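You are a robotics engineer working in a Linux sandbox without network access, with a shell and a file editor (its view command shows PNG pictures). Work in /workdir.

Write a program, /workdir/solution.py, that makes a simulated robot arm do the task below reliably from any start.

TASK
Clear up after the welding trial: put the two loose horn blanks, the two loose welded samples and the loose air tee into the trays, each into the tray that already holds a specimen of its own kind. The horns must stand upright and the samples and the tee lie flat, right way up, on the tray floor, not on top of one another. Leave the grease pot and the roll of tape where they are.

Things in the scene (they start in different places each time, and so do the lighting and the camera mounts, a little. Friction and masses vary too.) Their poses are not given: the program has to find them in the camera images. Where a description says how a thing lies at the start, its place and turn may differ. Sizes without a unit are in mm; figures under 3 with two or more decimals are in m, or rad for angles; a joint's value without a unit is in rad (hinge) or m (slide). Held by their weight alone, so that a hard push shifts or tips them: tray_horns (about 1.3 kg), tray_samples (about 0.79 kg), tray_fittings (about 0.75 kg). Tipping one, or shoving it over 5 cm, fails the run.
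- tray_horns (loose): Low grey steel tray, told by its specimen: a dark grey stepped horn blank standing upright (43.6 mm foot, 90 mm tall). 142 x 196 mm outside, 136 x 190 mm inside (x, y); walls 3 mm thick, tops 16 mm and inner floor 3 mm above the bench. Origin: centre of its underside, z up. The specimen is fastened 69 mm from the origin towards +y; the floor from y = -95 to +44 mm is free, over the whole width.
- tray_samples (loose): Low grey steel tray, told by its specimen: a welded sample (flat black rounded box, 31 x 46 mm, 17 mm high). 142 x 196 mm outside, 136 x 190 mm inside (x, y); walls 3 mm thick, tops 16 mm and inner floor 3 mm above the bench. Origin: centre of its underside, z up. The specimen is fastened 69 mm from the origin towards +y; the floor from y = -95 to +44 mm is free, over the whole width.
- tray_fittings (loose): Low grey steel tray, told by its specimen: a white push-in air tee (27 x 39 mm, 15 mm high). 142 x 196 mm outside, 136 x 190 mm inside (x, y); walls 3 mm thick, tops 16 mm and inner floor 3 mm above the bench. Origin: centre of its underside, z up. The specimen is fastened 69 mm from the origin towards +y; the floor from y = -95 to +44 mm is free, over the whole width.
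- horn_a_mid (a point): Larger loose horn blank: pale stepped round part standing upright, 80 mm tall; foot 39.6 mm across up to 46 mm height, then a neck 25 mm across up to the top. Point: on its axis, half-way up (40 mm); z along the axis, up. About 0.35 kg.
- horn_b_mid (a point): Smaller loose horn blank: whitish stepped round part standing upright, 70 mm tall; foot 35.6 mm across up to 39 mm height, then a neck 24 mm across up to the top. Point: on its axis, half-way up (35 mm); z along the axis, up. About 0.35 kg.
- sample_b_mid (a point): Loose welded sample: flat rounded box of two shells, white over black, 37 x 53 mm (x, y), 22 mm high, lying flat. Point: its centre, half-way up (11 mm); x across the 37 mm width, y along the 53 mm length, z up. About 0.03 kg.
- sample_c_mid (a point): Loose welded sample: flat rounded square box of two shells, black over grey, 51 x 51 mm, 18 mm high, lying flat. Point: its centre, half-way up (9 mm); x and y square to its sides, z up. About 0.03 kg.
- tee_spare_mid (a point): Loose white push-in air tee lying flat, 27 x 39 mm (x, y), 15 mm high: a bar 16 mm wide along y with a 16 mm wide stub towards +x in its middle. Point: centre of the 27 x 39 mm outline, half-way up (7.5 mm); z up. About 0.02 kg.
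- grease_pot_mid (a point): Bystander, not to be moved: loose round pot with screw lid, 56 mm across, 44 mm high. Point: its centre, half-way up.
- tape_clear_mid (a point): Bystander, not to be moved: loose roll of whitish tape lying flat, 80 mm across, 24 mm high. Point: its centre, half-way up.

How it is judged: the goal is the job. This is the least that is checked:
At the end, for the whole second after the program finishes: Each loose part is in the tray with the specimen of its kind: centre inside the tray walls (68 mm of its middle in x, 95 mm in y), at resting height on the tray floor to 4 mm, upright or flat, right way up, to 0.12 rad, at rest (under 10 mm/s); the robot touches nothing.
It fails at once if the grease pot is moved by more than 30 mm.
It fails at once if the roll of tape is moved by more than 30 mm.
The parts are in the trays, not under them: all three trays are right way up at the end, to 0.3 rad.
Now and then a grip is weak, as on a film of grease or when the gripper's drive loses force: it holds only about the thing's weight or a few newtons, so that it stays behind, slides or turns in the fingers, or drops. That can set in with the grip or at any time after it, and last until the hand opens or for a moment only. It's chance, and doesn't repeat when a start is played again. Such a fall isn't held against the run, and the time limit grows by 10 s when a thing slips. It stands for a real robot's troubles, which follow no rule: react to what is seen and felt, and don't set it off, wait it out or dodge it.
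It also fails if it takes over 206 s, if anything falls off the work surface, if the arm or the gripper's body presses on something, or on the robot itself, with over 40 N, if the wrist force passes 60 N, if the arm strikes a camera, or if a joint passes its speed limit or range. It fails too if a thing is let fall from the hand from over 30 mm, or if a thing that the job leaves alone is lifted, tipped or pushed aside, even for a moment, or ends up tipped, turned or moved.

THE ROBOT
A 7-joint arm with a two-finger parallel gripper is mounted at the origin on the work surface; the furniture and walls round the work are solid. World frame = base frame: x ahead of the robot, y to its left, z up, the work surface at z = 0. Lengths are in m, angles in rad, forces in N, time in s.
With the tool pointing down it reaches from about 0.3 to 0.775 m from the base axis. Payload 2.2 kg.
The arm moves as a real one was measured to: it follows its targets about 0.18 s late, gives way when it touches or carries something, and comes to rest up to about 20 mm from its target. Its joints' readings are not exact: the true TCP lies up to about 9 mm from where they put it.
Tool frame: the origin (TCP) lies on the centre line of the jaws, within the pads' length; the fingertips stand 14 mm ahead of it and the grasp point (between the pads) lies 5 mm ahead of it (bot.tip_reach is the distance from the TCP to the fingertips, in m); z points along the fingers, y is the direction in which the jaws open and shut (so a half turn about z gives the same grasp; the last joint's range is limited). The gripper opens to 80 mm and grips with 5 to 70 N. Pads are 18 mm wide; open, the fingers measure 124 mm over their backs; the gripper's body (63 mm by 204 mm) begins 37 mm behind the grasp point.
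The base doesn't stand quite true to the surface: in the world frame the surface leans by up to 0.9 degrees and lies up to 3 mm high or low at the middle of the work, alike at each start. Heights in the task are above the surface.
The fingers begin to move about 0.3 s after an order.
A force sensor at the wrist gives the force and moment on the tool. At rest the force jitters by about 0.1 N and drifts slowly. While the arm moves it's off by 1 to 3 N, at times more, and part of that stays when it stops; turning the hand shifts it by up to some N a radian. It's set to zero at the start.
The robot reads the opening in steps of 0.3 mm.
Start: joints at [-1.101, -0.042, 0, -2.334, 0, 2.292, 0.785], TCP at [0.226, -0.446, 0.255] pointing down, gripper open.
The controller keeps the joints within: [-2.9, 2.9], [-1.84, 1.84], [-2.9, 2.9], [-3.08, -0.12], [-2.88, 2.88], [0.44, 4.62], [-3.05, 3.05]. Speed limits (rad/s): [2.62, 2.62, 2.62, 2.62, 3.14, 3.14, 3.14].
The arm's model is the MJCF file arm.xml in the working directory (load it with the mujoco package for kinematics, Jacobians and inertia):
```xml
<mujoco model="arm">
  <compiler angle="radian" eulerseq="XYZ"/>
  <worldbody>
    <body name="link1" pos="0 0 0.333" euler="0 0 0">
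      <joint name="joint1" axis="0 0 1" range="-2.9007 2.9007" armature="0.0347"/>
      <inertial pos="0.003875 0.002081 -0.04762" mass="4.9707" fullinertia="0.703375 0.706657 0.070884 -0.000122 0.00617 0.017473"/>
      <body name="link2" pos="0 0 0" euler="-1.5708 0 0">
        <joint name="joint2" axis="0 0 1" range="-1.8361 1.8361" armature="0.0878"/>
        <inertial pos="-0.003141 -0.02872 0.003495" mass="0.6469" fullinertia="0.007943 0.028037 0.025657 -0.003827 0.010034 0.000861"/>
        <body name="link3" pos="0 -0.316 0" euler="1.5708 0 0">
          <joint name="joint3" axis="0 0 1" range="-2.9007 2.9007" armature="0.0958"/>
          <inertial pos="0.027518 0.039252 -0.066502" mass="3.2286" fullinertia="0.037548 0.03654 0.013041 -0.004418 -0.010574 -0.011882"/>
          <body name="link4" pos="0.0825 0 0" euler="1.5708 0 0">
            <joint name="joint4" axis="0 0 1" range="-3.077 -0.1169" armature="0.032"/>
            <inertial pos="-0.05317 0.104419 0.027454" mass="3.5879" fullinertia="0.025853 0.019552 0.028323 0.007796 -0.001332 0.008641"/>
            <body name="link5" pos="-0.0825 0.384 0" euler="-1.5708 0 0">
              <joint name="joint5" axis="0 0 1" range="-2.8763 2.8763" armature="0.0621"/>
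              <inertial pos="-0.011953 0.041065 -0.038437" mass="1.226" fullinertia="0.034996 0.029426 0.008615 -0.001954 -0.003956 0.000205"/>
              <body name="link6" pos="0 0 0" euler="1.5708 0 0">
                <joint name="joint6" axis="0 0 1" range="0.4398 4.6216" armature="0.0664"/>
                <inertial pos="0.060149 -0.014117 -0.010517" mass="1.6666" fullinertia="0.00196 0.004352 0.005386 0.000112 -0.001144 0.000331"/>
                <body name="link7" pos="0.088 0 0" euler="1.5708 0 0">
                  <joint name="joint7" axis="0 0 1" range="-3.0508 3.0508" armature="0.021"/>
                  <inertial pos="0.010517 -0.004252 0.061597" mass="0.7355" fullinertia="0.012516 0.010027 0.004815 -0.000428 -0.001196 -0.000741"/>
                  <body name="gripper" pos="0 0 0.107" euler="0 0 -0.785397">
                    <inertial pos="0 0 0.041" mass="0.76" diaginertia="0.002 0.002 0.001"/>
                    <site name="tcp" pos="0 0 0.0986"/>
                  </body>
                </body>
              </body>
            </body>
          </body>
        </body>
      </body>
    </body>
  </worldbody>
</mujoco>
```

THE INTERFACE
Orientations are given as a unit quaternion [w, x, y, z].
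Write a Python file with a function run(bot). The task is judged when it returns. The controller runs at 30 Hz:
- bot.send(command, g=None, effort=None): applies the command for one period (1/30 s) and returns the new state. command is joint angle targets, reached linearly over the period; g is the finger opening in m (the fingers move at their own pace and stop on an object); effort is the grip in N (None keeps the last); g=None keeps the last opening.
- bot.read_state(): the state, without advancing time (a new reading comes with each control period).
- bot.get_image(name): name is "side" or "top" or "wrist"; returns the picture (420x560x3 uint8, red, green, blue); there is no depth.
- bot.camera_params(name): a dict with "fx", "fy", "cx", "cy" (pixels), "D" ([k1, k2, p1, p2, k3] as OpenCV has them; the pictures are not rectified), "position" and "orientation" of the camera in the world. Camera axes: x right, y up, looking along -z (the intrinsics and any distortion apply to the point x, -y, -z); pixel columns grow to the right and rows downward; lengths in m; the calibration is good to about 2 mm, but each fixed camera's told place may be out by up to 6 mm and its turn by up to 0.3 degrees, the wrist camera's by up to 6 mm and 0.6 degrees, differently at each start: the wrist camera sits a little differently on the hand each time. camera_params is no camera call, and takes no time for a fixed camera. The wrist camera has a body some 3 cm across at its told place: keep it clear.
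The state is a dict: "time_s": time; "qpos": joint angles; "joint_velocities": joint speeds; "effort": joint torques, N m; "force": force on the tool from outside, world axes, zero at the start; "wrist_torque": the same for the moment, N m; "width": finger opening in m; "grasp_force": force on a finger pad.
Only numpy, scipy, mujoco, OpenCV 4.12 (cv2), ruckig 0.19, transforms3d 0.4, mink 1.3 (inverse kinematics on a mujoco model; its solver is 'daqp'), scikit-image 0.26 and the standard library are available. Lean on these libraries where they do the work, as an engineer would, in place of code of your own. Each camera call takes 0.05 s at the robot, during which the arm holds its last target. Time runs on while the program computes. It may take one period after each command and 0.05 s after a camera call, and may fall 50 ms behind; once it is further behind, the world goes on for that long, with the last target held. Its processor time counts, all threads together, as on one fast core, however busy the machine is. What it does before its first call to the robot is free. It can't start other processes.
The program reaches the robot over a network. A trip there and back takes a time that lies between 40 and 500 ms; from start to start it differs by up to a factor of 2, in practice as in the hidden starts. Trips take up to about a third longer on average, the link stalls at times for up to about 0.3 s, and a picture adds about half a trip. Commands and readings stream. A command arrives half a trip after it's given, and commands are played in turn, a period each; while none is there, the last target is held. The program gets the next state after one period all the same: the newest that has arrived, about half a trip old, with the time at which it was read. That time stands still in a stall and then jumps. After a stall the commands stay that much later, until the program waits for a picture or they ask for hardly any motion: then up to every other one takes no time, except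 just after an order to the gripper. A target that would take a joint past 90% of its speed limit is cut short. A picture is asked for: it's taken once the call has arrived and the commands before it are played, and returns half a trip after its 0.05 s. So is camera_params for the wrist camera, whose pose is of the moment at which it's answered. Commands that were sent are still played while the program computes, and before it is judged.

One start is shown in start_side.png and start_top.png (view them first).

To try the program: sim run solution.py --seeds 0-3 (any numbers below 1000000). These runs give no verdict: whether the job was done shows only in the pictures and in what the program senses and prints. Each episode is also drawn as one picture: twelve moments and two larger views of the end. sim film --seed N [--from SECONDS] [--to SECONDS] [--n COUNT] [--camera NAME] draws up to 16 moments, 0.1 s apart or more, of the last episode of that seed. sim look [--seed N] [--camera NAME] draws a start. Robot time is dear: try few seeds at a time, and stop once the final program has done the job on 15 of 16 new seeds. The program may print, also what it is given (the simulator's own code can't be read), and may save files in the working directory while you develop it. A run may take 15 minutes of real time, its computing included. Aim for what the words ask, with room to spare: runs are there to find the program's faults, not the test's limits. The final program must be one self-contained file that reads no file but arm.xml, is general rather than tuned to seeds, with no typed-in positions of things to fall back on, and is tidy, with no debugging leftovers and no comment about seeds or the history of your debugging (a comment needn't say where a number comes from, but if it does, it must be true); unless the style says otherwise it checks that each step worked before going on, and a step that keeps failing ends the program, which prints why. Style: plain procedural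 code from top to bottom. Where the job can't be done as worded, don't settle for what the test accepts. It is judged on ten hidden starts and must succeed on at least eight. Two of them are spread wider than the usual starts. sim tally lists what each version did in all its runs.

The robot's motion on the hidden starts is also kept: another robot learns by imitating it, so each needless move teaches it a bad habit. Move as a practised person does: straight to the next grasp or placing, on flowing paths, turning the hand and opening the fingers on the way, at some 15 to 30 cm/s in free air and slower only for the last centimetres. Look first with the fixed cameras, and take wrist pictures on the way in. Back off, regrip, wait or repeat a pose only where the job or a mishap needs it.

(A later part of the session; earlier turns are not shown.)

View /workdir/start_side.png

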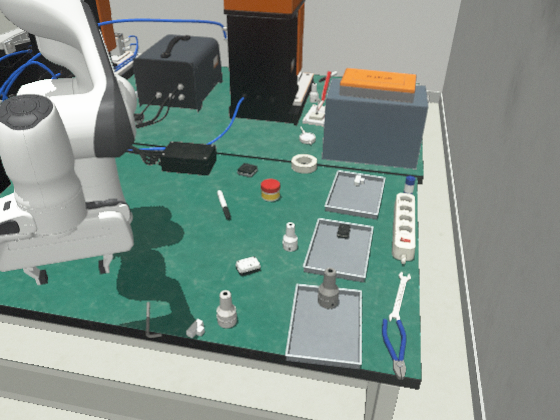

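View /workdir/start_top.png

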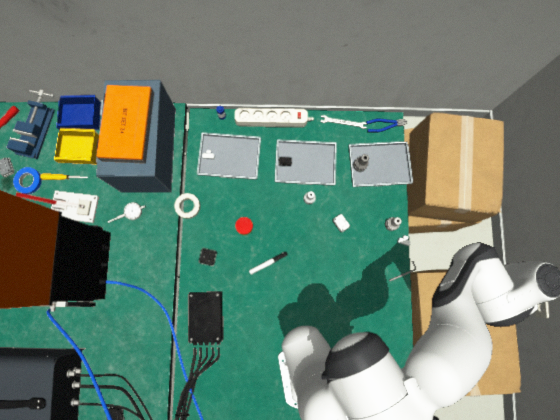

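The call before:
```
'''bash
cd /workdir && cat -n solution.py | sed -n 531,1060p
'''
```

```text
   531	JOINT_DAMPING = np.diag([4, 6, 5, 5, 3, 2, 1])
   532	FLANGE_STIFFNESS = np.diag([400, 400, 400, 15, 15, 15])
   533	FLANGE_DAMPING = np.diag([37, 37, 37, 2, 2, 2])
   534	FRICTION = np.array([0.7, 1.05, 0.5, 0.9, 0.25, 0.52, 0.5])
   535	TORQUE_BIAS = np.array([-0.2, -1.2, 0, 0.93, 0, -0.15, 0])
   536	
   537	
   538	def hand_rotation(pose):
   539	    return Rotation.from_euler("ZY", pose[3:]).as_matrix() * [1, -1, -1]
   540	
   541	
   542	def tcp_frame(qpos):
   543	    DATA.qpos[:] = qpos
   544	    mujoco.mj_kinematics(MODEL, DATA)
   545	    return DATA.site("tcp").xpos.copy(), DATA.site("tcp").xmat.reshape(3, 3).copy()
   546	
   547	
   548	def tcp(arm):
   549	    return tcp_frame(arm.state["qpos"])[0]
   550	
   551	
   552	def start_arm(bot):
   553	    state, lens = bot.read_state(), bot.camera_params("wrist")
   554	    position, rotation = tcp_frame(state["qpos"])
   555	    posture = mink.PostureTask(MODEL, cost=[0, 0, 0.04, 0, 0.06, 0, 0])
   556	    posture.set_target(np.zeros(7))
   557	    home = np.r_[position, np.arctan2(rotation[1, 0], rotation[0, 0]), 0]
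   558	    return Record(bot=bot, state=state, pose=home, home=home,
   559	                  stride=np.zeros(5), joints=mink.Configuration(MODEL, state["qpos"]),
   560	                  tasks=[mink.FrameTask("tcp", "site", 3.0, 0.3), posture],
   561	                  limits=[mink.ConfigurationLimit(MODEL, min_distance_from_limits=0.06)],
   562	                  velocity=np.zeros(7), sliding=np.zeros(7), load=0.0,
   563	                  opening=0.08, effort=25, lens=lens, mount_errors=[],
   564	                  mount=(rotation.T @ (lens["position"] - position), rotation.T @ camera_axes(lens)))
   565	
   566	
   567	def step(arm, pose):
   568	    """Send one period of motion; the pose is reached a period later. The target leads the wanted
   569	    joint angles by as much as the arm gives under its damping, inertia, friction and load."""
   570	    qpos = arm.joints.q
   571	    target = mink.SE3.from_rotation_and_translation(mink.SO3.from_matrix(hand_rotation(pose)), pose[:3])
   572	    arm.tasks[0].set_target(target)
   573	    for _ in range(2):
   574	        arm.joints.integrate_inplace(mink.solve_ik(arm.joints, arm.tasks, 1.0, "daqp", 1e-4, limits=arm.limits), 1.0)
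   575	    onward = (arm.joints.q - qpos) / PERIOD
   576	    velocity, acceleration = (onward + arm.velocity) / 2, np.clip((onward - arm.velocity) / PERIOD, -6, 6)
   577	    arm.sliding = np.clip(arm.sliding + velocity * PERIOD / 0.002, -1, 1)
   578	    arm.velocity, arm.stride, arm.pose = onward, pose - arm.pose, pose
   579	
   580	    DATA.qpos[:] = qpos
   581	    mujoco.mj_forward(MODEL, DATA)
   582	    jacobian, torque = np.zeros((6, 7)), np.zeros(7)
   583	    mujoco.mj_jacBody(MODEL, DATA, jacobian[:3], jacobian[3:], MODEL.body("gripper").id)
   584	    mujoco.mj_mulM(MODEL, DATA, torque, acceleration)
   585	    torque += (JOINT_DAMPING + jacobian.T @ FLANGE_DAMPING @ jacobian) @ velocity
   586	    torque += FRICTION * arm.sliding + TORQUE_BIAS + jacobian[2] * arm.load
   587	    lead = np.linalg.solve(JOINT_STIFFNESS + jacobian.T @ FLANGE_STIFFNESS @ jacobian, torque)
   588	    arm.state = arm.bot.send(qpos + lead, arm.opening, arm.effort)
   589	
   590	
   591	def follow(arm, path, trouble=None):
   592	    """Run along a path. If trouble(arm) turns true or the hand bumps, brake and return False."""
   593	    for pose in path:
   594	        step(arm, pose)
   595	        if np.linalg.norm(arm.state["force"]) > 18 and arm.stride[2] <= 0 or (trouble and trouble(arm)):
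   596	            while np.abs(arm.stride[:3]).max() > 1.5 * MM:
   597	                step(arm, arm.pose + 0.7 * arm.stride)
   598	            return False
   599	    return True
   600	
   601	
   602	def ease_off(arm):
   603	    """Stop pressing: take the height at which the hand is held up as the wanted one."""
   604	    arm.joints.update(arm.state["qpos"])
   605	    arm.pose = np.r_[tcp(arm), arm.pose[3:]]
   606	    arm.velocity, arm.sliding = np.zeros(7), np.zeros(7)
   607	
   608	
   609	def wait_for(arm, condition, seconds):
   610	    """Hold the pose until condition(state) is true; return whether it came true in time."""
   611	    deadline = arm.state["time_s"] + seconds
   612	    while arm.state["time_s"] < deadline:
   613	        step(arm, arm.pose)
   614	        if condition(arm.state):
   615	            return True
   616	    return False
   617	
   618	
   619	def pad_shape(width):
   620	    """The two dark finger pads in the tool frame."""
   621	    section = ((-0.5, -3.8), (7.7, -3.8), (-0.5, 11.2), (9, 11.0))
   622	    corners = np.array([[x, y, z] for x in (-8.6, 8.6) for y, z in section] + [[8.6, 8.8, -3.6]]) * MM
   623	    return [(corners + [0, width / 2, 0]) * [1, side, 1] for side in (-1, 1)]
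   624	
   625	
   626	def wrist_view(arm):
   627	    """A wrist picture. Where the finger pads appear in it tells how the camera sits on the hand."""
   628	    follow(arm, [arm.pose] * 2)
   629	    image = arm.bot.get_image("wrist")
   630	    arm.state = arm.bot.read_state()
   631	    view = make_view(image, arm.lens, *arm.mount, WRIST_EDGES)
   632	    fingers_still = abs(arm.state["width"] - arm.opening) < 1.5 * MM
   633	    if not arm.mount_errors or fingers_still and len(arm.mount_errors) < 3:
   634	        shade_only = Record(**vars(view) | {"edges": [edges * np.float32([0, 0, 1, 1]) for edges in view.edges]})
   635	        pads = pad_shape(arm.state["width"])
   636	        seen, _ = best_move([shade_only], pads, np.zeros(4), lattice([7 * MM] * 3 + [0], 11), 0)
   637	        arm.mount_errors.append(-refine([shade_only], pads, seen, [2 * MM] * 3 + [0])[0][:3])
   638	    position, rotation = tcp_frame(arm.state["qpos"])
   639	    view.position = position + rotation @ (view.position + np.median(arm.mount_errors, 0))
   640	    view.rotation = rotation @ view.rotation
   641	    return view
   642	
   643	
   644	# ------------------------------------------------------------------ paths
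   645	# For keeping clear, the hand and what it holds are bars that lie along the line of the jaws:
   646	# rows of [ahead of the TCP, above the TCP, half length, radius].
   647	
   648	ROOM = 15 * MM
   649	FUNNEL = 5
   650	REACH = 0.76
   651	YAW_RANGE = (-2.15, 3.7)
   652	
   653	
   654	def hand_bars(opening):
   655	    finger = opening / 2 / MM
   656	    fingers = [[0, -14, finger + 5, 10], [0, 4, finger + 13, 11]]
   657	    body = [[x, z, 92, 10] for x, z in ((-22, 32), (0, 32), (22, 32), (-22, 60), (22, 60), (-22, 90), (22, 90))]
   658	    camera = [[48, 70, 8, 15], [70, 58, 8, 18]]
   659	    wrist = [[0, 115, 0, 50], [0, 220, 0, 120]]
   660	    return np.array(fingers + body + camera + wrist) * MM
   661	
   662	
   663	def part_bars(kind, hold, sag=0.0):
   664	    """The underside of a held part, lowered by as much as it may have slid in the fingers."""
   665	    below, tilt = hold.setting[2] + sag, hold.setting[4]
   666	    if kind.tray == "horns":
   667	        return np.array([[below * np.sin(tilt), -below * np.cos(tilt), 0, hold.depth / 2]])
   668	    edge = hold.depth / 2 - 8 * MM
   669	    return np.array([[x, -below, hold.span / 2 - 8 * MM, 8 * MM] for x in (-edge, 0, edge)])
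   670	
   671	
   672	def gaps(poses, bars, posts):
   673	    """Level and upright gaps between bars and posts, as arrays over pose, bar and post."""
   674	    extent = 0.32 if poses[:, 4].any() else 0.18
   675	    near = (np.abs(posts[:, :2] - poses[:, :2].mean(0)) < np.ptp(poses[:, :2], axis=0) + extent).all(1)
   676	    poses, bars, posts = (array.astype(np.float32) for array in (poses, bars, posts[near]))
   677	    x, y, z, yaw, tilt = poses.T[:, :, None]
   678	    dx, dy = posts[:, 0] - x, posts[:, 1] - y
   679	    ahead, aside = dx * np.cos(yaw) + dy * np.sin(yaw), np.abs(dy * np.cos(yaw) - dx * np.sin(yaw))
   680	    bar_ahead = bars[:, 0] * np.cos(tilt) + bars[:, 1] * np.sin(tilt)
   681	    bar_bottom = z + bars[:, 1] * np.cos(tilt) - bars[:, 0] * np.sin(tilt) - bars[:, 3] * np.abs(np.sin(tilt))
   682	    ahead, aside = ahead[:, None] - bar_ahead[..., None], np.maximum(aside[:, None] - bars[:, 2, None], 0)
   683	    return np.sqrt(ahead ** 2 + aside ** 2) - bars[:, 3, None] - posts[:, 2], bar_bottom[..., None] - posts[:, 3]
   684	
   685	
   686	def clearance(poses, bars, posts):
   687	    return np.maximum(*gaps(poses, bars, posts)).min((1, 2), initial=1.0)
   688	
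   689	
   690	def needed_height(poses, bars, posts):
   691	    """The height at which the TCP has room over all that is under or near the hand, for each pose."""
   692	    level, upright = gaps(poses, bars, posts)
   693	    return poses[:, 2] + ROOM - np.where(level < ROOM, upright, 1.0).min((1, 2), initial=1.0)
   694	
   695	
   696	def profile(distance, speed, acceleration, end_speed=0.0):
   697	    """Distance covered after each period of a smooth run from rest."""
   698	    if distance < 0.1 * MM:
   699	        return np.array([distance])
   700	    request, trajectory = ruckig.InputParameter(1), ruckig.Trajectory(1)
   701	    request.target_position, request.target_velocity = [distance], [end_speed if distance > 5 * MM else 0.0]
   702	    request.max_velocity, request.max_acceleration, request.max_jerk = [speed], [acceleration], [6 * acceleration]
   703	    ruckig.Ruckig(1).calculate(request, trajectory)
   704	    times = np.linspace(0, trajectory.duration, int(np.ceil(trajectory.duration / PERIOD)) + 1)[1:]
   705	    return np.array([trajectory.at_time(time)[0][0] for time in times])
   706	
   707	
   708	def crossing(start, goal, bow, speed):
   709	    """The level part of a move, bowed sideways by the given share of its length, turning on the way."""
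   710	    change = goal - start
   711	    length = max(np.hypot(*change[:2]) * (1 + 2.7 * bow ** 2), speed * (abs(change[3]) / 1.5 + abs(change[4]) / 0.8), MM)
   712	    share = profile(length, speed, 0.8)[:, None] / length
   713	    return start + share * change * [1, 1, 0, 1, 1] + 4 * bow * share * (1 - share) * [-change[1], change[0], 0, 0, 0]
   714	
   715	
   716	def plan(start, goal, bars, posts, lift=0.0, drop=0.0, end_speed=0.0, bows=(0.0,), speed=SPEED):
   717	    """A flowing path: rising, crossing and sinking overlap as far as the obstacles allow.
   718	
   719	    The first stretch `lift` goes straight up and the last stretch `drop` straight down.
   720	    """
   721	    options = []
   722	    for bow in bows:
   723	        level = crossing(start, goal, bow, speed)
   724	        need = needed_height(level, bars, posts)
   725	        cost = len(level) * PERIOD * SPEED + 4 * max(need.max(), start[2] + lift) + 0.02 * abs(bow)
   726	        strays = np.hypot(*level[:, :2].T).max() > REACH or level[:, 1].min() < min(start[1], goal[1], RIGHT_LIMIT) - MM
   727	        options.append((cost + strays, level, need))
   728	    _, level, need = min(options, key=lambda option: option[0])
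   729	    leaving = np.maximum(need, start[2] + lift if lift else -np.inf)
   730	    arriving = np.maximum(need, goal[2] + drop)
   731	    height = max(start[2], leaving.max(), arriving.max())
   732	    covered = np.linalg.norm((level - start) * [1, 1, 0, 0.1, 0.1], axis=1)
   733	    left = np.linalg.norm((level - goal) * [1, 1, 0, 0.1, 0.1], axis=1)
   734	    leaving = np.minimum(leaving, start[2] + FUNNEL * covered)
   735	    arriving = np.minimum(arriving, goal[2] + FUNNEL * left)
   736	    glide = (height - goal[2]) / (0.7 * len(level) * PERIOD) if arriving.max() <= goal[2] + MM else np.inf
   737	    up = start[2] + profile(height - start[2], 0.22, 0.9)
   738	    down = height - profile(height - goal[2], np.clip(glide, 0.04, min(speed, 0.16)), 0.45, end_speed)
   739	
   740	    def delayed(values, first, delay, count):
   741	        return np.concatenate([np.repeat([first], delay, 0), values, np.repeat([values[-1]], count, 0)])[:count]
   742	
   743	    count = len(level)
   744	    wait = next(n for n in itertools.count() if (delayed(up, 0, 0, n + count)[n:] > leaving - 3 * MM).all())
   745	    sink = next(n for n in itertools.count(max(len(up) - 6, wait + count - len(down), 0))
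   746	                if (delayed(down, height, n, wait + count)[wait:] > arriving - 3 * MM).all())
   747	    count = max(sink + len(down), wait + count, len(up))
   748	    path = delayed(level, start, wait, count)
   749	    path[:, 2] = delayed(up, 0, 0, count) + delayed(down, height, sink, count) - height
   750	    return path
   751	
   752	
   753	def within_reach(poses):
   754	    """Wrap the yaws of hand poses into the range of the last joint; return which poses can be reached."""
   755	    bearing, radius = np.arctan2(poses[:, 1], poses[:, 0]), np.hypot(poses[:, 0], poses[:, 1])
   756	    relative = (poses[:, 3] - bearing - YAW_RANGE[0]) % (2 * np.pi) + YAW_RANGE[0]
   757	    poses[:, 3] = bearing + relative
   758	    return (relative < YAW_RANGE[1]) & (radius > 0.25) & (radius < REACH)
   759	
   760	
   761	# ------------------------------------------------------------------ picking and placing
   762	
   763	LOOK_RISE = 70 * MM
   764	FINGER_ROOM = 26 * MM
   765	RELEASE_ROOM = 12 * MM
   766	SAG = 9 * MM
   767	TOUCH = 3.5
   768	EMPTY = 6 * MM
   769	MAX_TRIES = 10
   770	# Where in each tray its first and second part should go, in mm.
   771	SLOTS = {"horns": [(30, -54), (-30, -54)], "samples": [(0, -58), (0, 3)], "fittings": [(0, -25), (0, -25)]}
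   772	
   773	
   774	def hand_on(pose, hold):
   775	    return np.r_[to_world(pose, hold.hand[:3]), pose[3] + hold.hand[3], hold.hand[4]]
   776	
   777	
   778	def turned_up(pose, hold):
   779	    """The hand's pose once it has stood a toppled horn up, on the spot where it gripped it."""
   780	    return pose + np.r_[0, 0, hold.setting[2] - hold.hand[2], 0, hold.setting[4] - hold.hand[4]]
   781	
   782	
   783	def room_to_stand_up(kind, lying, posts):
   784	    """The room around the hand and the horn while a horn in each of the lying poses is stood up."""
   785	    hold = kind.slanted
   786	    poses = np.array([hand_on(pose, hold) for pose in lying])
   787	    bars = np.vstack([hand_bars(hold.span + FINGER_ROOM), [0, 0, 0, hold.depth]])
   788	    return np.minimum(clearance(poses, bars, posts), clearance(turned_up(poses, hold), bars, posts))
   789	
   790	
   791	def choose_grip(arm, scene, part):
   792	    """The grip with the most room around the hand and the least turning, avoiding those that have
   793	    failed. In a tight spot the fingers open less widely. None if the hand cannot get at the part."""
   794	    posts, grips = obstacles(scene, part), part.kind.grips
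   795	    if is_toppled(part):
   796	        radial = abs(np.sin(part.pose[3] - np.arctan2(part.pose[1], part.pose[0]))) < 0.2
   797	        in_the_open = to_trays(scene, part.pose[:2]) > 0.025 and 0.41 < np.hypot(*part.pose[:2]) < 0.55
   798	        if radial and in_the_open and room_to_stand_up(part.kind, [part.pose], posts)[0] > 4 * MM:
   799	            grips = [part.kind.slanted]
   800	    options = []
   801	    for hold, spare in itertools.product(grips, (FINGER_ROOM, RELEASE_ROOM)):
   802	        pose, opening = hand_on(part.pose, hold)[None], min(hold.span + spare, 0.08)
   803	        bars = hand_bars(opening)
   804	        if within_reach(pose)[0] and clearance(pose, bars[2:], posts)[0] > MM:
   805	            room = clearance(pose, bars, posts)[0]
   806	            cost = 2 * MM * abs(pose[0, 3] - arm.pose[3]) + 0.1 * hold.span - min(room, 20 * MM)
   807	            cost += 0.05 * (room < 5 * MM) + 0.02 * (spare < FINGER_ROOM) + 0.02 * hold.off_centre
   808	            cost += 0.06 * sum(np.array_equal(hand, hold.hand) for hand in part.failed)
   809	            options.append((cost, Record(**vars(hold), pose=pose[0], opening=opening, room=room)))
   810	    return min(options, key=lambda option: option[0], default=(0, None))[1]
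   811	
   812	
   813	def choose_clearing(arm, scene, part, hold):
   814	    """The hand's pose for setting a horn down in the open, in the plane of the arm."""
   815	    lying = np.array([[radius * np.cos(bearing), radius * np.sin(bearing), 0, bearing + flip]
   816	                      for radius in (0.44, 0.47, 0.50) for bearing in np.arange(-0.4, 0.6, 0.04) for flip in (0, np.pi)])
   817	    lying[:, 2] = [bench_height(scene, xy) for xy in lying[:, :2]]
   818	    poses, posts = np.array([hand_on(pose, hold) for pose in lying]), obstacles(scene, part)
   819	    possible = within_reach(poses) & (to_trays(scene, lying[:, :2]) > 0.045)
   820	    room = clearance(poses, np.vstack([hand_bars(hold.opening), part_bars(part.kind, hold)]), posts)
   821	    if is_toppled(part):
   822	        room = np.minimum(room, room_to_stand_up(part.kind, lying, posts))
   823	    travel = np.linalg.norm(poses[:, :2] - arm.pose[:2], axis=1) + 0.05 * np.abs(poses[:, 3] - arm.pose[3])
   824	    return poses[(0.03 * travel - np.minimum(room, 25 * MM) + ~possible).argmin()]
   825	
   826	
   827	def choose_place(arm, scene, part, hold):
   828	    """The hand's pose for setting a part down with room around it, leaving space for its fellow."""
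   829	    tray = scene.trays[part.kind.tray]
   830	    taken = sum(other is not part and box_distance(to_local(tray, other.pose[:2]), TRAY_HALF) < 0 for other in scene.parts)
   831	    wanted = np.array(SLOTS[part.kind.tray][min(taken, 1)]) * MM
   832	    spots = np.array([[x, y, TRAY_FLOOR + hold.setting[2]]
   833	                      for x in np.arange(-40, 41, 10) * MM for y in np.arange(-70, 25, 4) * MM])
   834	    yaws = tray[3] + np.arange(0, 2 * np.pi, np.pi / 4 if part.kind.tray == "horns" else np.pi / 2)
   835	    poses = np.vstack([np.c_[to_world(tray, spots), np.full((len(spots), 2), [yaw, 0])] for yaw in yaws])
   836	    reachable = within_reach(poses)
   837	    bars = np.vstack([hand_bars(hold.span + RELEASE_ROOM), part_bars(part.kind, hold)])
   838	    room = clearance(poses, bars, obstacles(scene, part))
   839	    astray = np.tile(np.linalg.norm(spots[:, :2] - wanted, axis=1), len(yaws))
   840	    best = (0.15 * astray + 2 * MM * np.abs(poses[:, 3] - arm.pose[3]) - np.minimum(room, 14 * MM) + ~reachable).argmin()
   841	    return poses[best]
   842	
   843	
   844	def fit_closely(view, kind, pose):
   845	    turns = bool(kind.period)
   846	    pose, _ = refine([view], kind.shape, pose, [3 * MM, 3 * MM, 6 * MM, 0.15 * turns])
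   847	    return refine([view], kind.shape, pose, [MM, MM, 3 * MM, 0.03 * turns])[0]
   848	
   849	
   850	def measure(view, kind, guess, reach, rise):
   851	    """The pose of a part that lies within reach of the guess in a wrist picture, or None."""
   852	    yaws = guess[3] + np.array([-0.25, 0, 0.25] if kind.period else [0])
   853	    pose = fit_closely(view, kind, search([view], kind.shape, guess + [0, 0, rise, 0], reach, 1.5 * MM, yaws, rise)[0])
   854	    return pose if support(view, kind.shape, pose) > 0.64 else None
   855	
   856	
   857	def approach(arm, scene, part, hold):
   858	    """Go to just above a part, turning the hand and setting the fingers on the way."""
   859	    bars, posts = hand_bars(hold.opening), obstacles(scene)
   860	    pose = np.r_[hold.pose[:2], hold.pose[2] + LOOK_RISE, hold.pose[3], 0]
   861	    pose[2] = max(pose[2], needed_height(pose[None], bars, posts)[0])
   862	    path = plan(arm.pose, pose, bars, posts)
   863	    clear = np.argmax(path[:, 2] > min(arm.pose[2] + 25 * MM, path[:, 2].max() - MM))
   864	    risen = follow(arm, path[:clear])
   865	    arm.opening = hold.opening
   866	    if not (risen and follow(arm, path[clear:])):
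   867	        raise Stop(f"the hand bumped into something on its way to {part.name}")
   868	
   869	
   870	def look(arm, scene, part, reach):
   871	    """Measure a part with the wrist camera; return whether it is there."""
   872	    view = wrist_view(arm)
   873	    seen = measure(view, part.kind, part.pose, reach, 6 * MM * part.measured)
   874	    if seen is None:
   875	        return False
   876	    if not part.measured:
   877	        note_height(scene, seen[:2], seen[2])
   878	    floor = floor_height(scene, seen[:2])
   879	    if not part.measured or seen[2] < floor + 5 * MM:
   880	        sight = seen[:3] - view.position
   881	        seen[:3] += sight * (floor - seen[2]) / sight[2]
   882	    if not part.measured:
   883	        part.measured = True
   884	        note_offset(scene, seen[:2], seen[:2] - part.pose[:2])
   885	    part.pose = seen
   886	    if part.name == "sample_b" and tone_error(view, part.kind, seen) > 0.45:
   887	        raise Stop(f"{part.name} lies upside down")
   888	    return True
   889	
   890	
   891	def step_aside(arm, scene):
   892	    """Go back to the start, where the arm is out of the fixed cameras' way."""
   893	    if not follow(arm, plan(arm.pose, arm.home, hand_bars(arm.opening), obstacles(scene), lift=40 * MM)):
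   894	        raise Stop("the hand bumped into something while stepping aside")
   895	
   896	
   897	def lies_in_its_tray(scene, part):
   898	    """Whether a part is the right way up on the floor of its tray, resting on nothing else."""
   899	    tray, own, others = scene.trays[part.kind.tray], posts_at(part.pose, part.kind.posts), obstacles(scene, part)
   900	    apart = np.linalg.norm(own[:, None, :2] - others[:, :2], axis=-1) - own[:, None, 2] - others[:, 2]
   901	    return (not is_toppled(part) and box_distance(to_local(tray, part.pose[:2]), TRAY_HALF) < 0
   902	            and part.pose[2] < floor_height(scene, part.pose[:2]) + 3 * MM and apart.min() > 3 * MM)
   903	
   904	
   905	def open_fingers(arm, opening):
   906	    enough = min(arm.state["width"] + 4 * MM, opening - MM)
   907	    arm.opening = opening
   908	    if not wait_for(arm, lambda state: state["width"] > enough, 3.0):
   909	        raise Stop("the fingers do not open")
   910	
   911	
   912	def grasp(arm, scene, part, hold):
   913	    """Come down on a part and close the fingers. Return whether they hold something of its size."""
   914	    if abs(arm.state["width"] - hold.opening) > 3 * MM:
   915	        arm.opening = hold.opening
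   916	        wait_for(arm, lambda state: abs(state["width"] - hold.opening) < 3 * MM, 1.5)
   917	    goal = hold.pose
   918	    path = plan(arm.pose, goal, hand_bars(arm.opening), obstacles(scene), drop=35 * MM,
   919	                speed=SPEED if hold.room > 3 * MM else 0.04)
   920	    free = arm.state["force"][2]
   921	
   922	    def blocked(arm):
   923	        return arm.state["force"][2] > free + 6
   924	
   925	    arrived = follow(arm, path[:-5], blocked)
   926	    if arrived:
   927	        arm.opening, arm.effort = 0.0, part.kind.effort
   928	        arrived = follow(arm, path[-5:], blocked)
   929	    if not arrived:
   930	        ease_off(arm)
   931	        follow(arm, [arm.pose + [0, 0, rise, 0, 0] for rise in (0.5 * MM, MM, 1.5 * MM)])
   932	    if arrived or arm.pose[2] - arm.bot.tip_reach < part.pose[2] + part.kind.posts[:, 3].max() - 3 * MM < arm.pose[2] + 5 * MM:
   933	        arm.opening, arm.effort = 0.0, part.kind.effort
   934	        wait_for(arm, lambda state: state["width"] < hold.span - 6 * MM
   935	                 or state["width"] < hold.span + 3 * MM and state["grasp_force"] > 0.5 * arm.effort, 1.8)
   936	        if abs(arm.state["width"] - hold.span) < 6 * MM:
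   937	            return True
   938	    part.failed.append(hold.hand)
   939	    open_fingers(arm, hold.opening)
   940	    return False
   941	
   942	
   943	def carry(arm, scene, part, hold, goal):
   944	    """Take the held part to the goal and lower it until it touches.
   945	
   946	    Return whether it got there, and the last state in which the fingers had it.
   947	    """
   948	    def slipped(arm):
   949	        states.append(arm.state)
   950	        return arm.state["width"] < width - 4 * MM
   951	
   952	    def landed(arm):
   953	        early = tcp(arm)[2] > goal[2] + 4 * MM
   954	        return slipped(arm) or arm.state["force"][2] > hanging + TOUCH * (2 if early else 1)
   955	
   956	    width, states = arm.state["width"], [arm.state]
   957	    bars = np.vstack([hand_bars(hold.span), part_bars(part.kind, hold, SAG)])
   958	    path = plan(arm.pose, goal + [0, 0, 6 * MM, 0, 0], bars, obstacles(scene, part),
   959	                hold.lift, 15 * MM, CREEP, (0.0, -0.12, 0.12, -0.25, 0.25), part.kind.speed)
   960	    creep = path[-1] - np.outer(np.arange(1, 37), [0, 0, CREEP * PERIOD, 0, 0])
   961	    remaining = np.linalg.norm((path - goal) * [1, 1, 1, 0.1, 0.1], axis=1)
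   962	    last = max(np.flatnonzero(remaining > 30 * MM).max(initial=0), path[:, 2].argmax())
   963	    arm.load = part.kind.weight
   964	    arrived = follow(arm, path[:last], slipped)
   965	    if arrived:
   966	        hanging = np.median([state["force"][2] for state in states[len(states) // 2:]])
   967	        follow(arm, np.vstack([path[last:], creep]), landed)
   968	    arm.load = 0.0
   969	    if arrived and not slipped(arm):
   970	        return True, arm.state
   971	    return False, list(itertools.takewhile(lambda state: abs(state["width"] - width) < 1.5 * MM, states))[-1]
   972	
   973	
   974	def place(arm, scene, part, hold, goal):
   975	    """Put the held part down at the goal. Return whether all felt as it should; if not, the
   976	    part's pose is where to look for it."""
   977	    gripped_at = tcp(arm)[2] - part.pose[2]
   978	    for _ in range(MAX_TRIES):
   979	        arrived, state = carry(arm, scene, part, hold, goal)
   980	        if arrived or wait_for(arm, lambda state: state["width"] < EMPTY, 0.9):
   981	            break
   982	    else:
   983	        raise Stop(f"{part.name} cannot be carried to its place")
   984	
   985	    position, rotation = tcp_frame(state["qpos"])
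   986	    yaw = np.arctan2(rotation[1, 0], rotation[0, 0]) - hold.setting[3]
   987	    xy = (position - turn(yaw) @ hold.setting[:3])[:2]
   988	    if hold.hand[4]:
   989	        part.kind = KINDS[part.name]
   990	    part.pose = np.r_[xy, floor_height(scene, xy), yaw]
   991	    if not arrived:
   992	        return False
   993	    ease_off(arm)
   994	    open_fingers(arm, min(state["width"] + RELEASE_ROOM, 0.08))
   995	    floor = position[2] - gripped_at
   996	    if hold.hand[4] or abs(state["width"] - hold.span) > 1.6 * MM or abs(floor - part.pose[2]) > 6 * MM:
   997	        return False
   998	    if state["grasp_force"] > 0.5 * arm.effort:
   999	        note_height(scene, xy, floor - part.pose[2] + bench_height(scene, xy))
  1000	    return True
  1001	
  1002	
  1003	def make_way(arm, scene, part):
  1004	    """Move the horn that keeps the hand from a part out into the open."""
  1005	    for other in scene.parts:
  1006	        if other is not part and other.kind.tray == "horns" and distance(other.pose, part.pose) < 0.13:
  1007	            hold = choose_grip(arm, scene, other)
  1008	            if hold:
  1009	                approach(arm, scene, other, hold)
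  1010	                other.done = False
  1011	                if look(arm, scene, other, 30 * MM) and (hold := choose_grip(arm, scene, other)):
  1012	                    if grasp(arm, scene, other, hold):
  1013	                        place(arm, scene, other, hold, choose_clearing(arm, scene, other, hold))
  1014	                return
  1015	    raise Stop(f"the hand cannot get at {part.name}")
  1016	
  1017	
  1018	def put_away(arm, scene, part):
  1019	    just_found = False
  1020	    for _ in range(MAX_TRIES):
  1021	        hold = choose_grip(arm, scene, part)
  1022	        if not hold:
  1023	            make_way(arm, scene, part)
  1024	            continue
  1025	        approach(arm, scene, part, hold)
  1026	
  1027	        # What the fixed cameras have just found is there, even if too faint for the wrist camera.
  1028	        if not look(arm, scene, part, 15 * MM if just_found else 30 * MM) and not just_found:
  1029	            print(f"{part.name} is not where it should be; looking with the fixed cameras")
  1030	            step_aside(arm, scene)
  1031	            find_stray(arm.bot, scene, part)
  1032	            just_found = part.measured = True
  1033	            if not lies_in_its_tray(scene, part) or choose_grip(arm, scene, part):
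  1034	                continue
  1035	        just_found = False
  1036	        if lies_in_its_tray(scene, part):
  1037	            return
  1038	
  1039	        hold = choose_grip(arm, scene, part)
  1040	        if not (hold and grasp(arm, scene, part, hold)):
  1041	            print(f"{part.name} was not gripped; trying again")
  1042	            continue
  1043	        if is_toppled(part):
  1044	            goal = turned_up(hold.pose, hold) if hold.hand[4] else choose_clearing(arm, scene, part, hold)
  1045	            place(arm, scene, part, hold, goal)
  1046	            continue
  1047	        if place(arm, scene, part, hold, choose_place(arm, scene, part, hold)):
  1048	            return
  1049	        print(f"{part.name} may not be in its place; looking again")
  1050	        for other in scene.parts:
  1051	            other.done = other.done and distance(other.pose, part.pose) > 0.09
  1052	    raise Stop(f"{part.name} is still not in its tray after {MAX_TRIES} tries")
  1053	
  1054	
  1055	def run(bot):
  1056	    try:
  1057	        scene = survey(bot)
  1058	        arm = start_arm(bot)
  1059	        # The tall horns go first, so that the hand has room to come down on the flat parts.
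  1060	        while waiting := [part for part in scene.parts if not part.done]:
```

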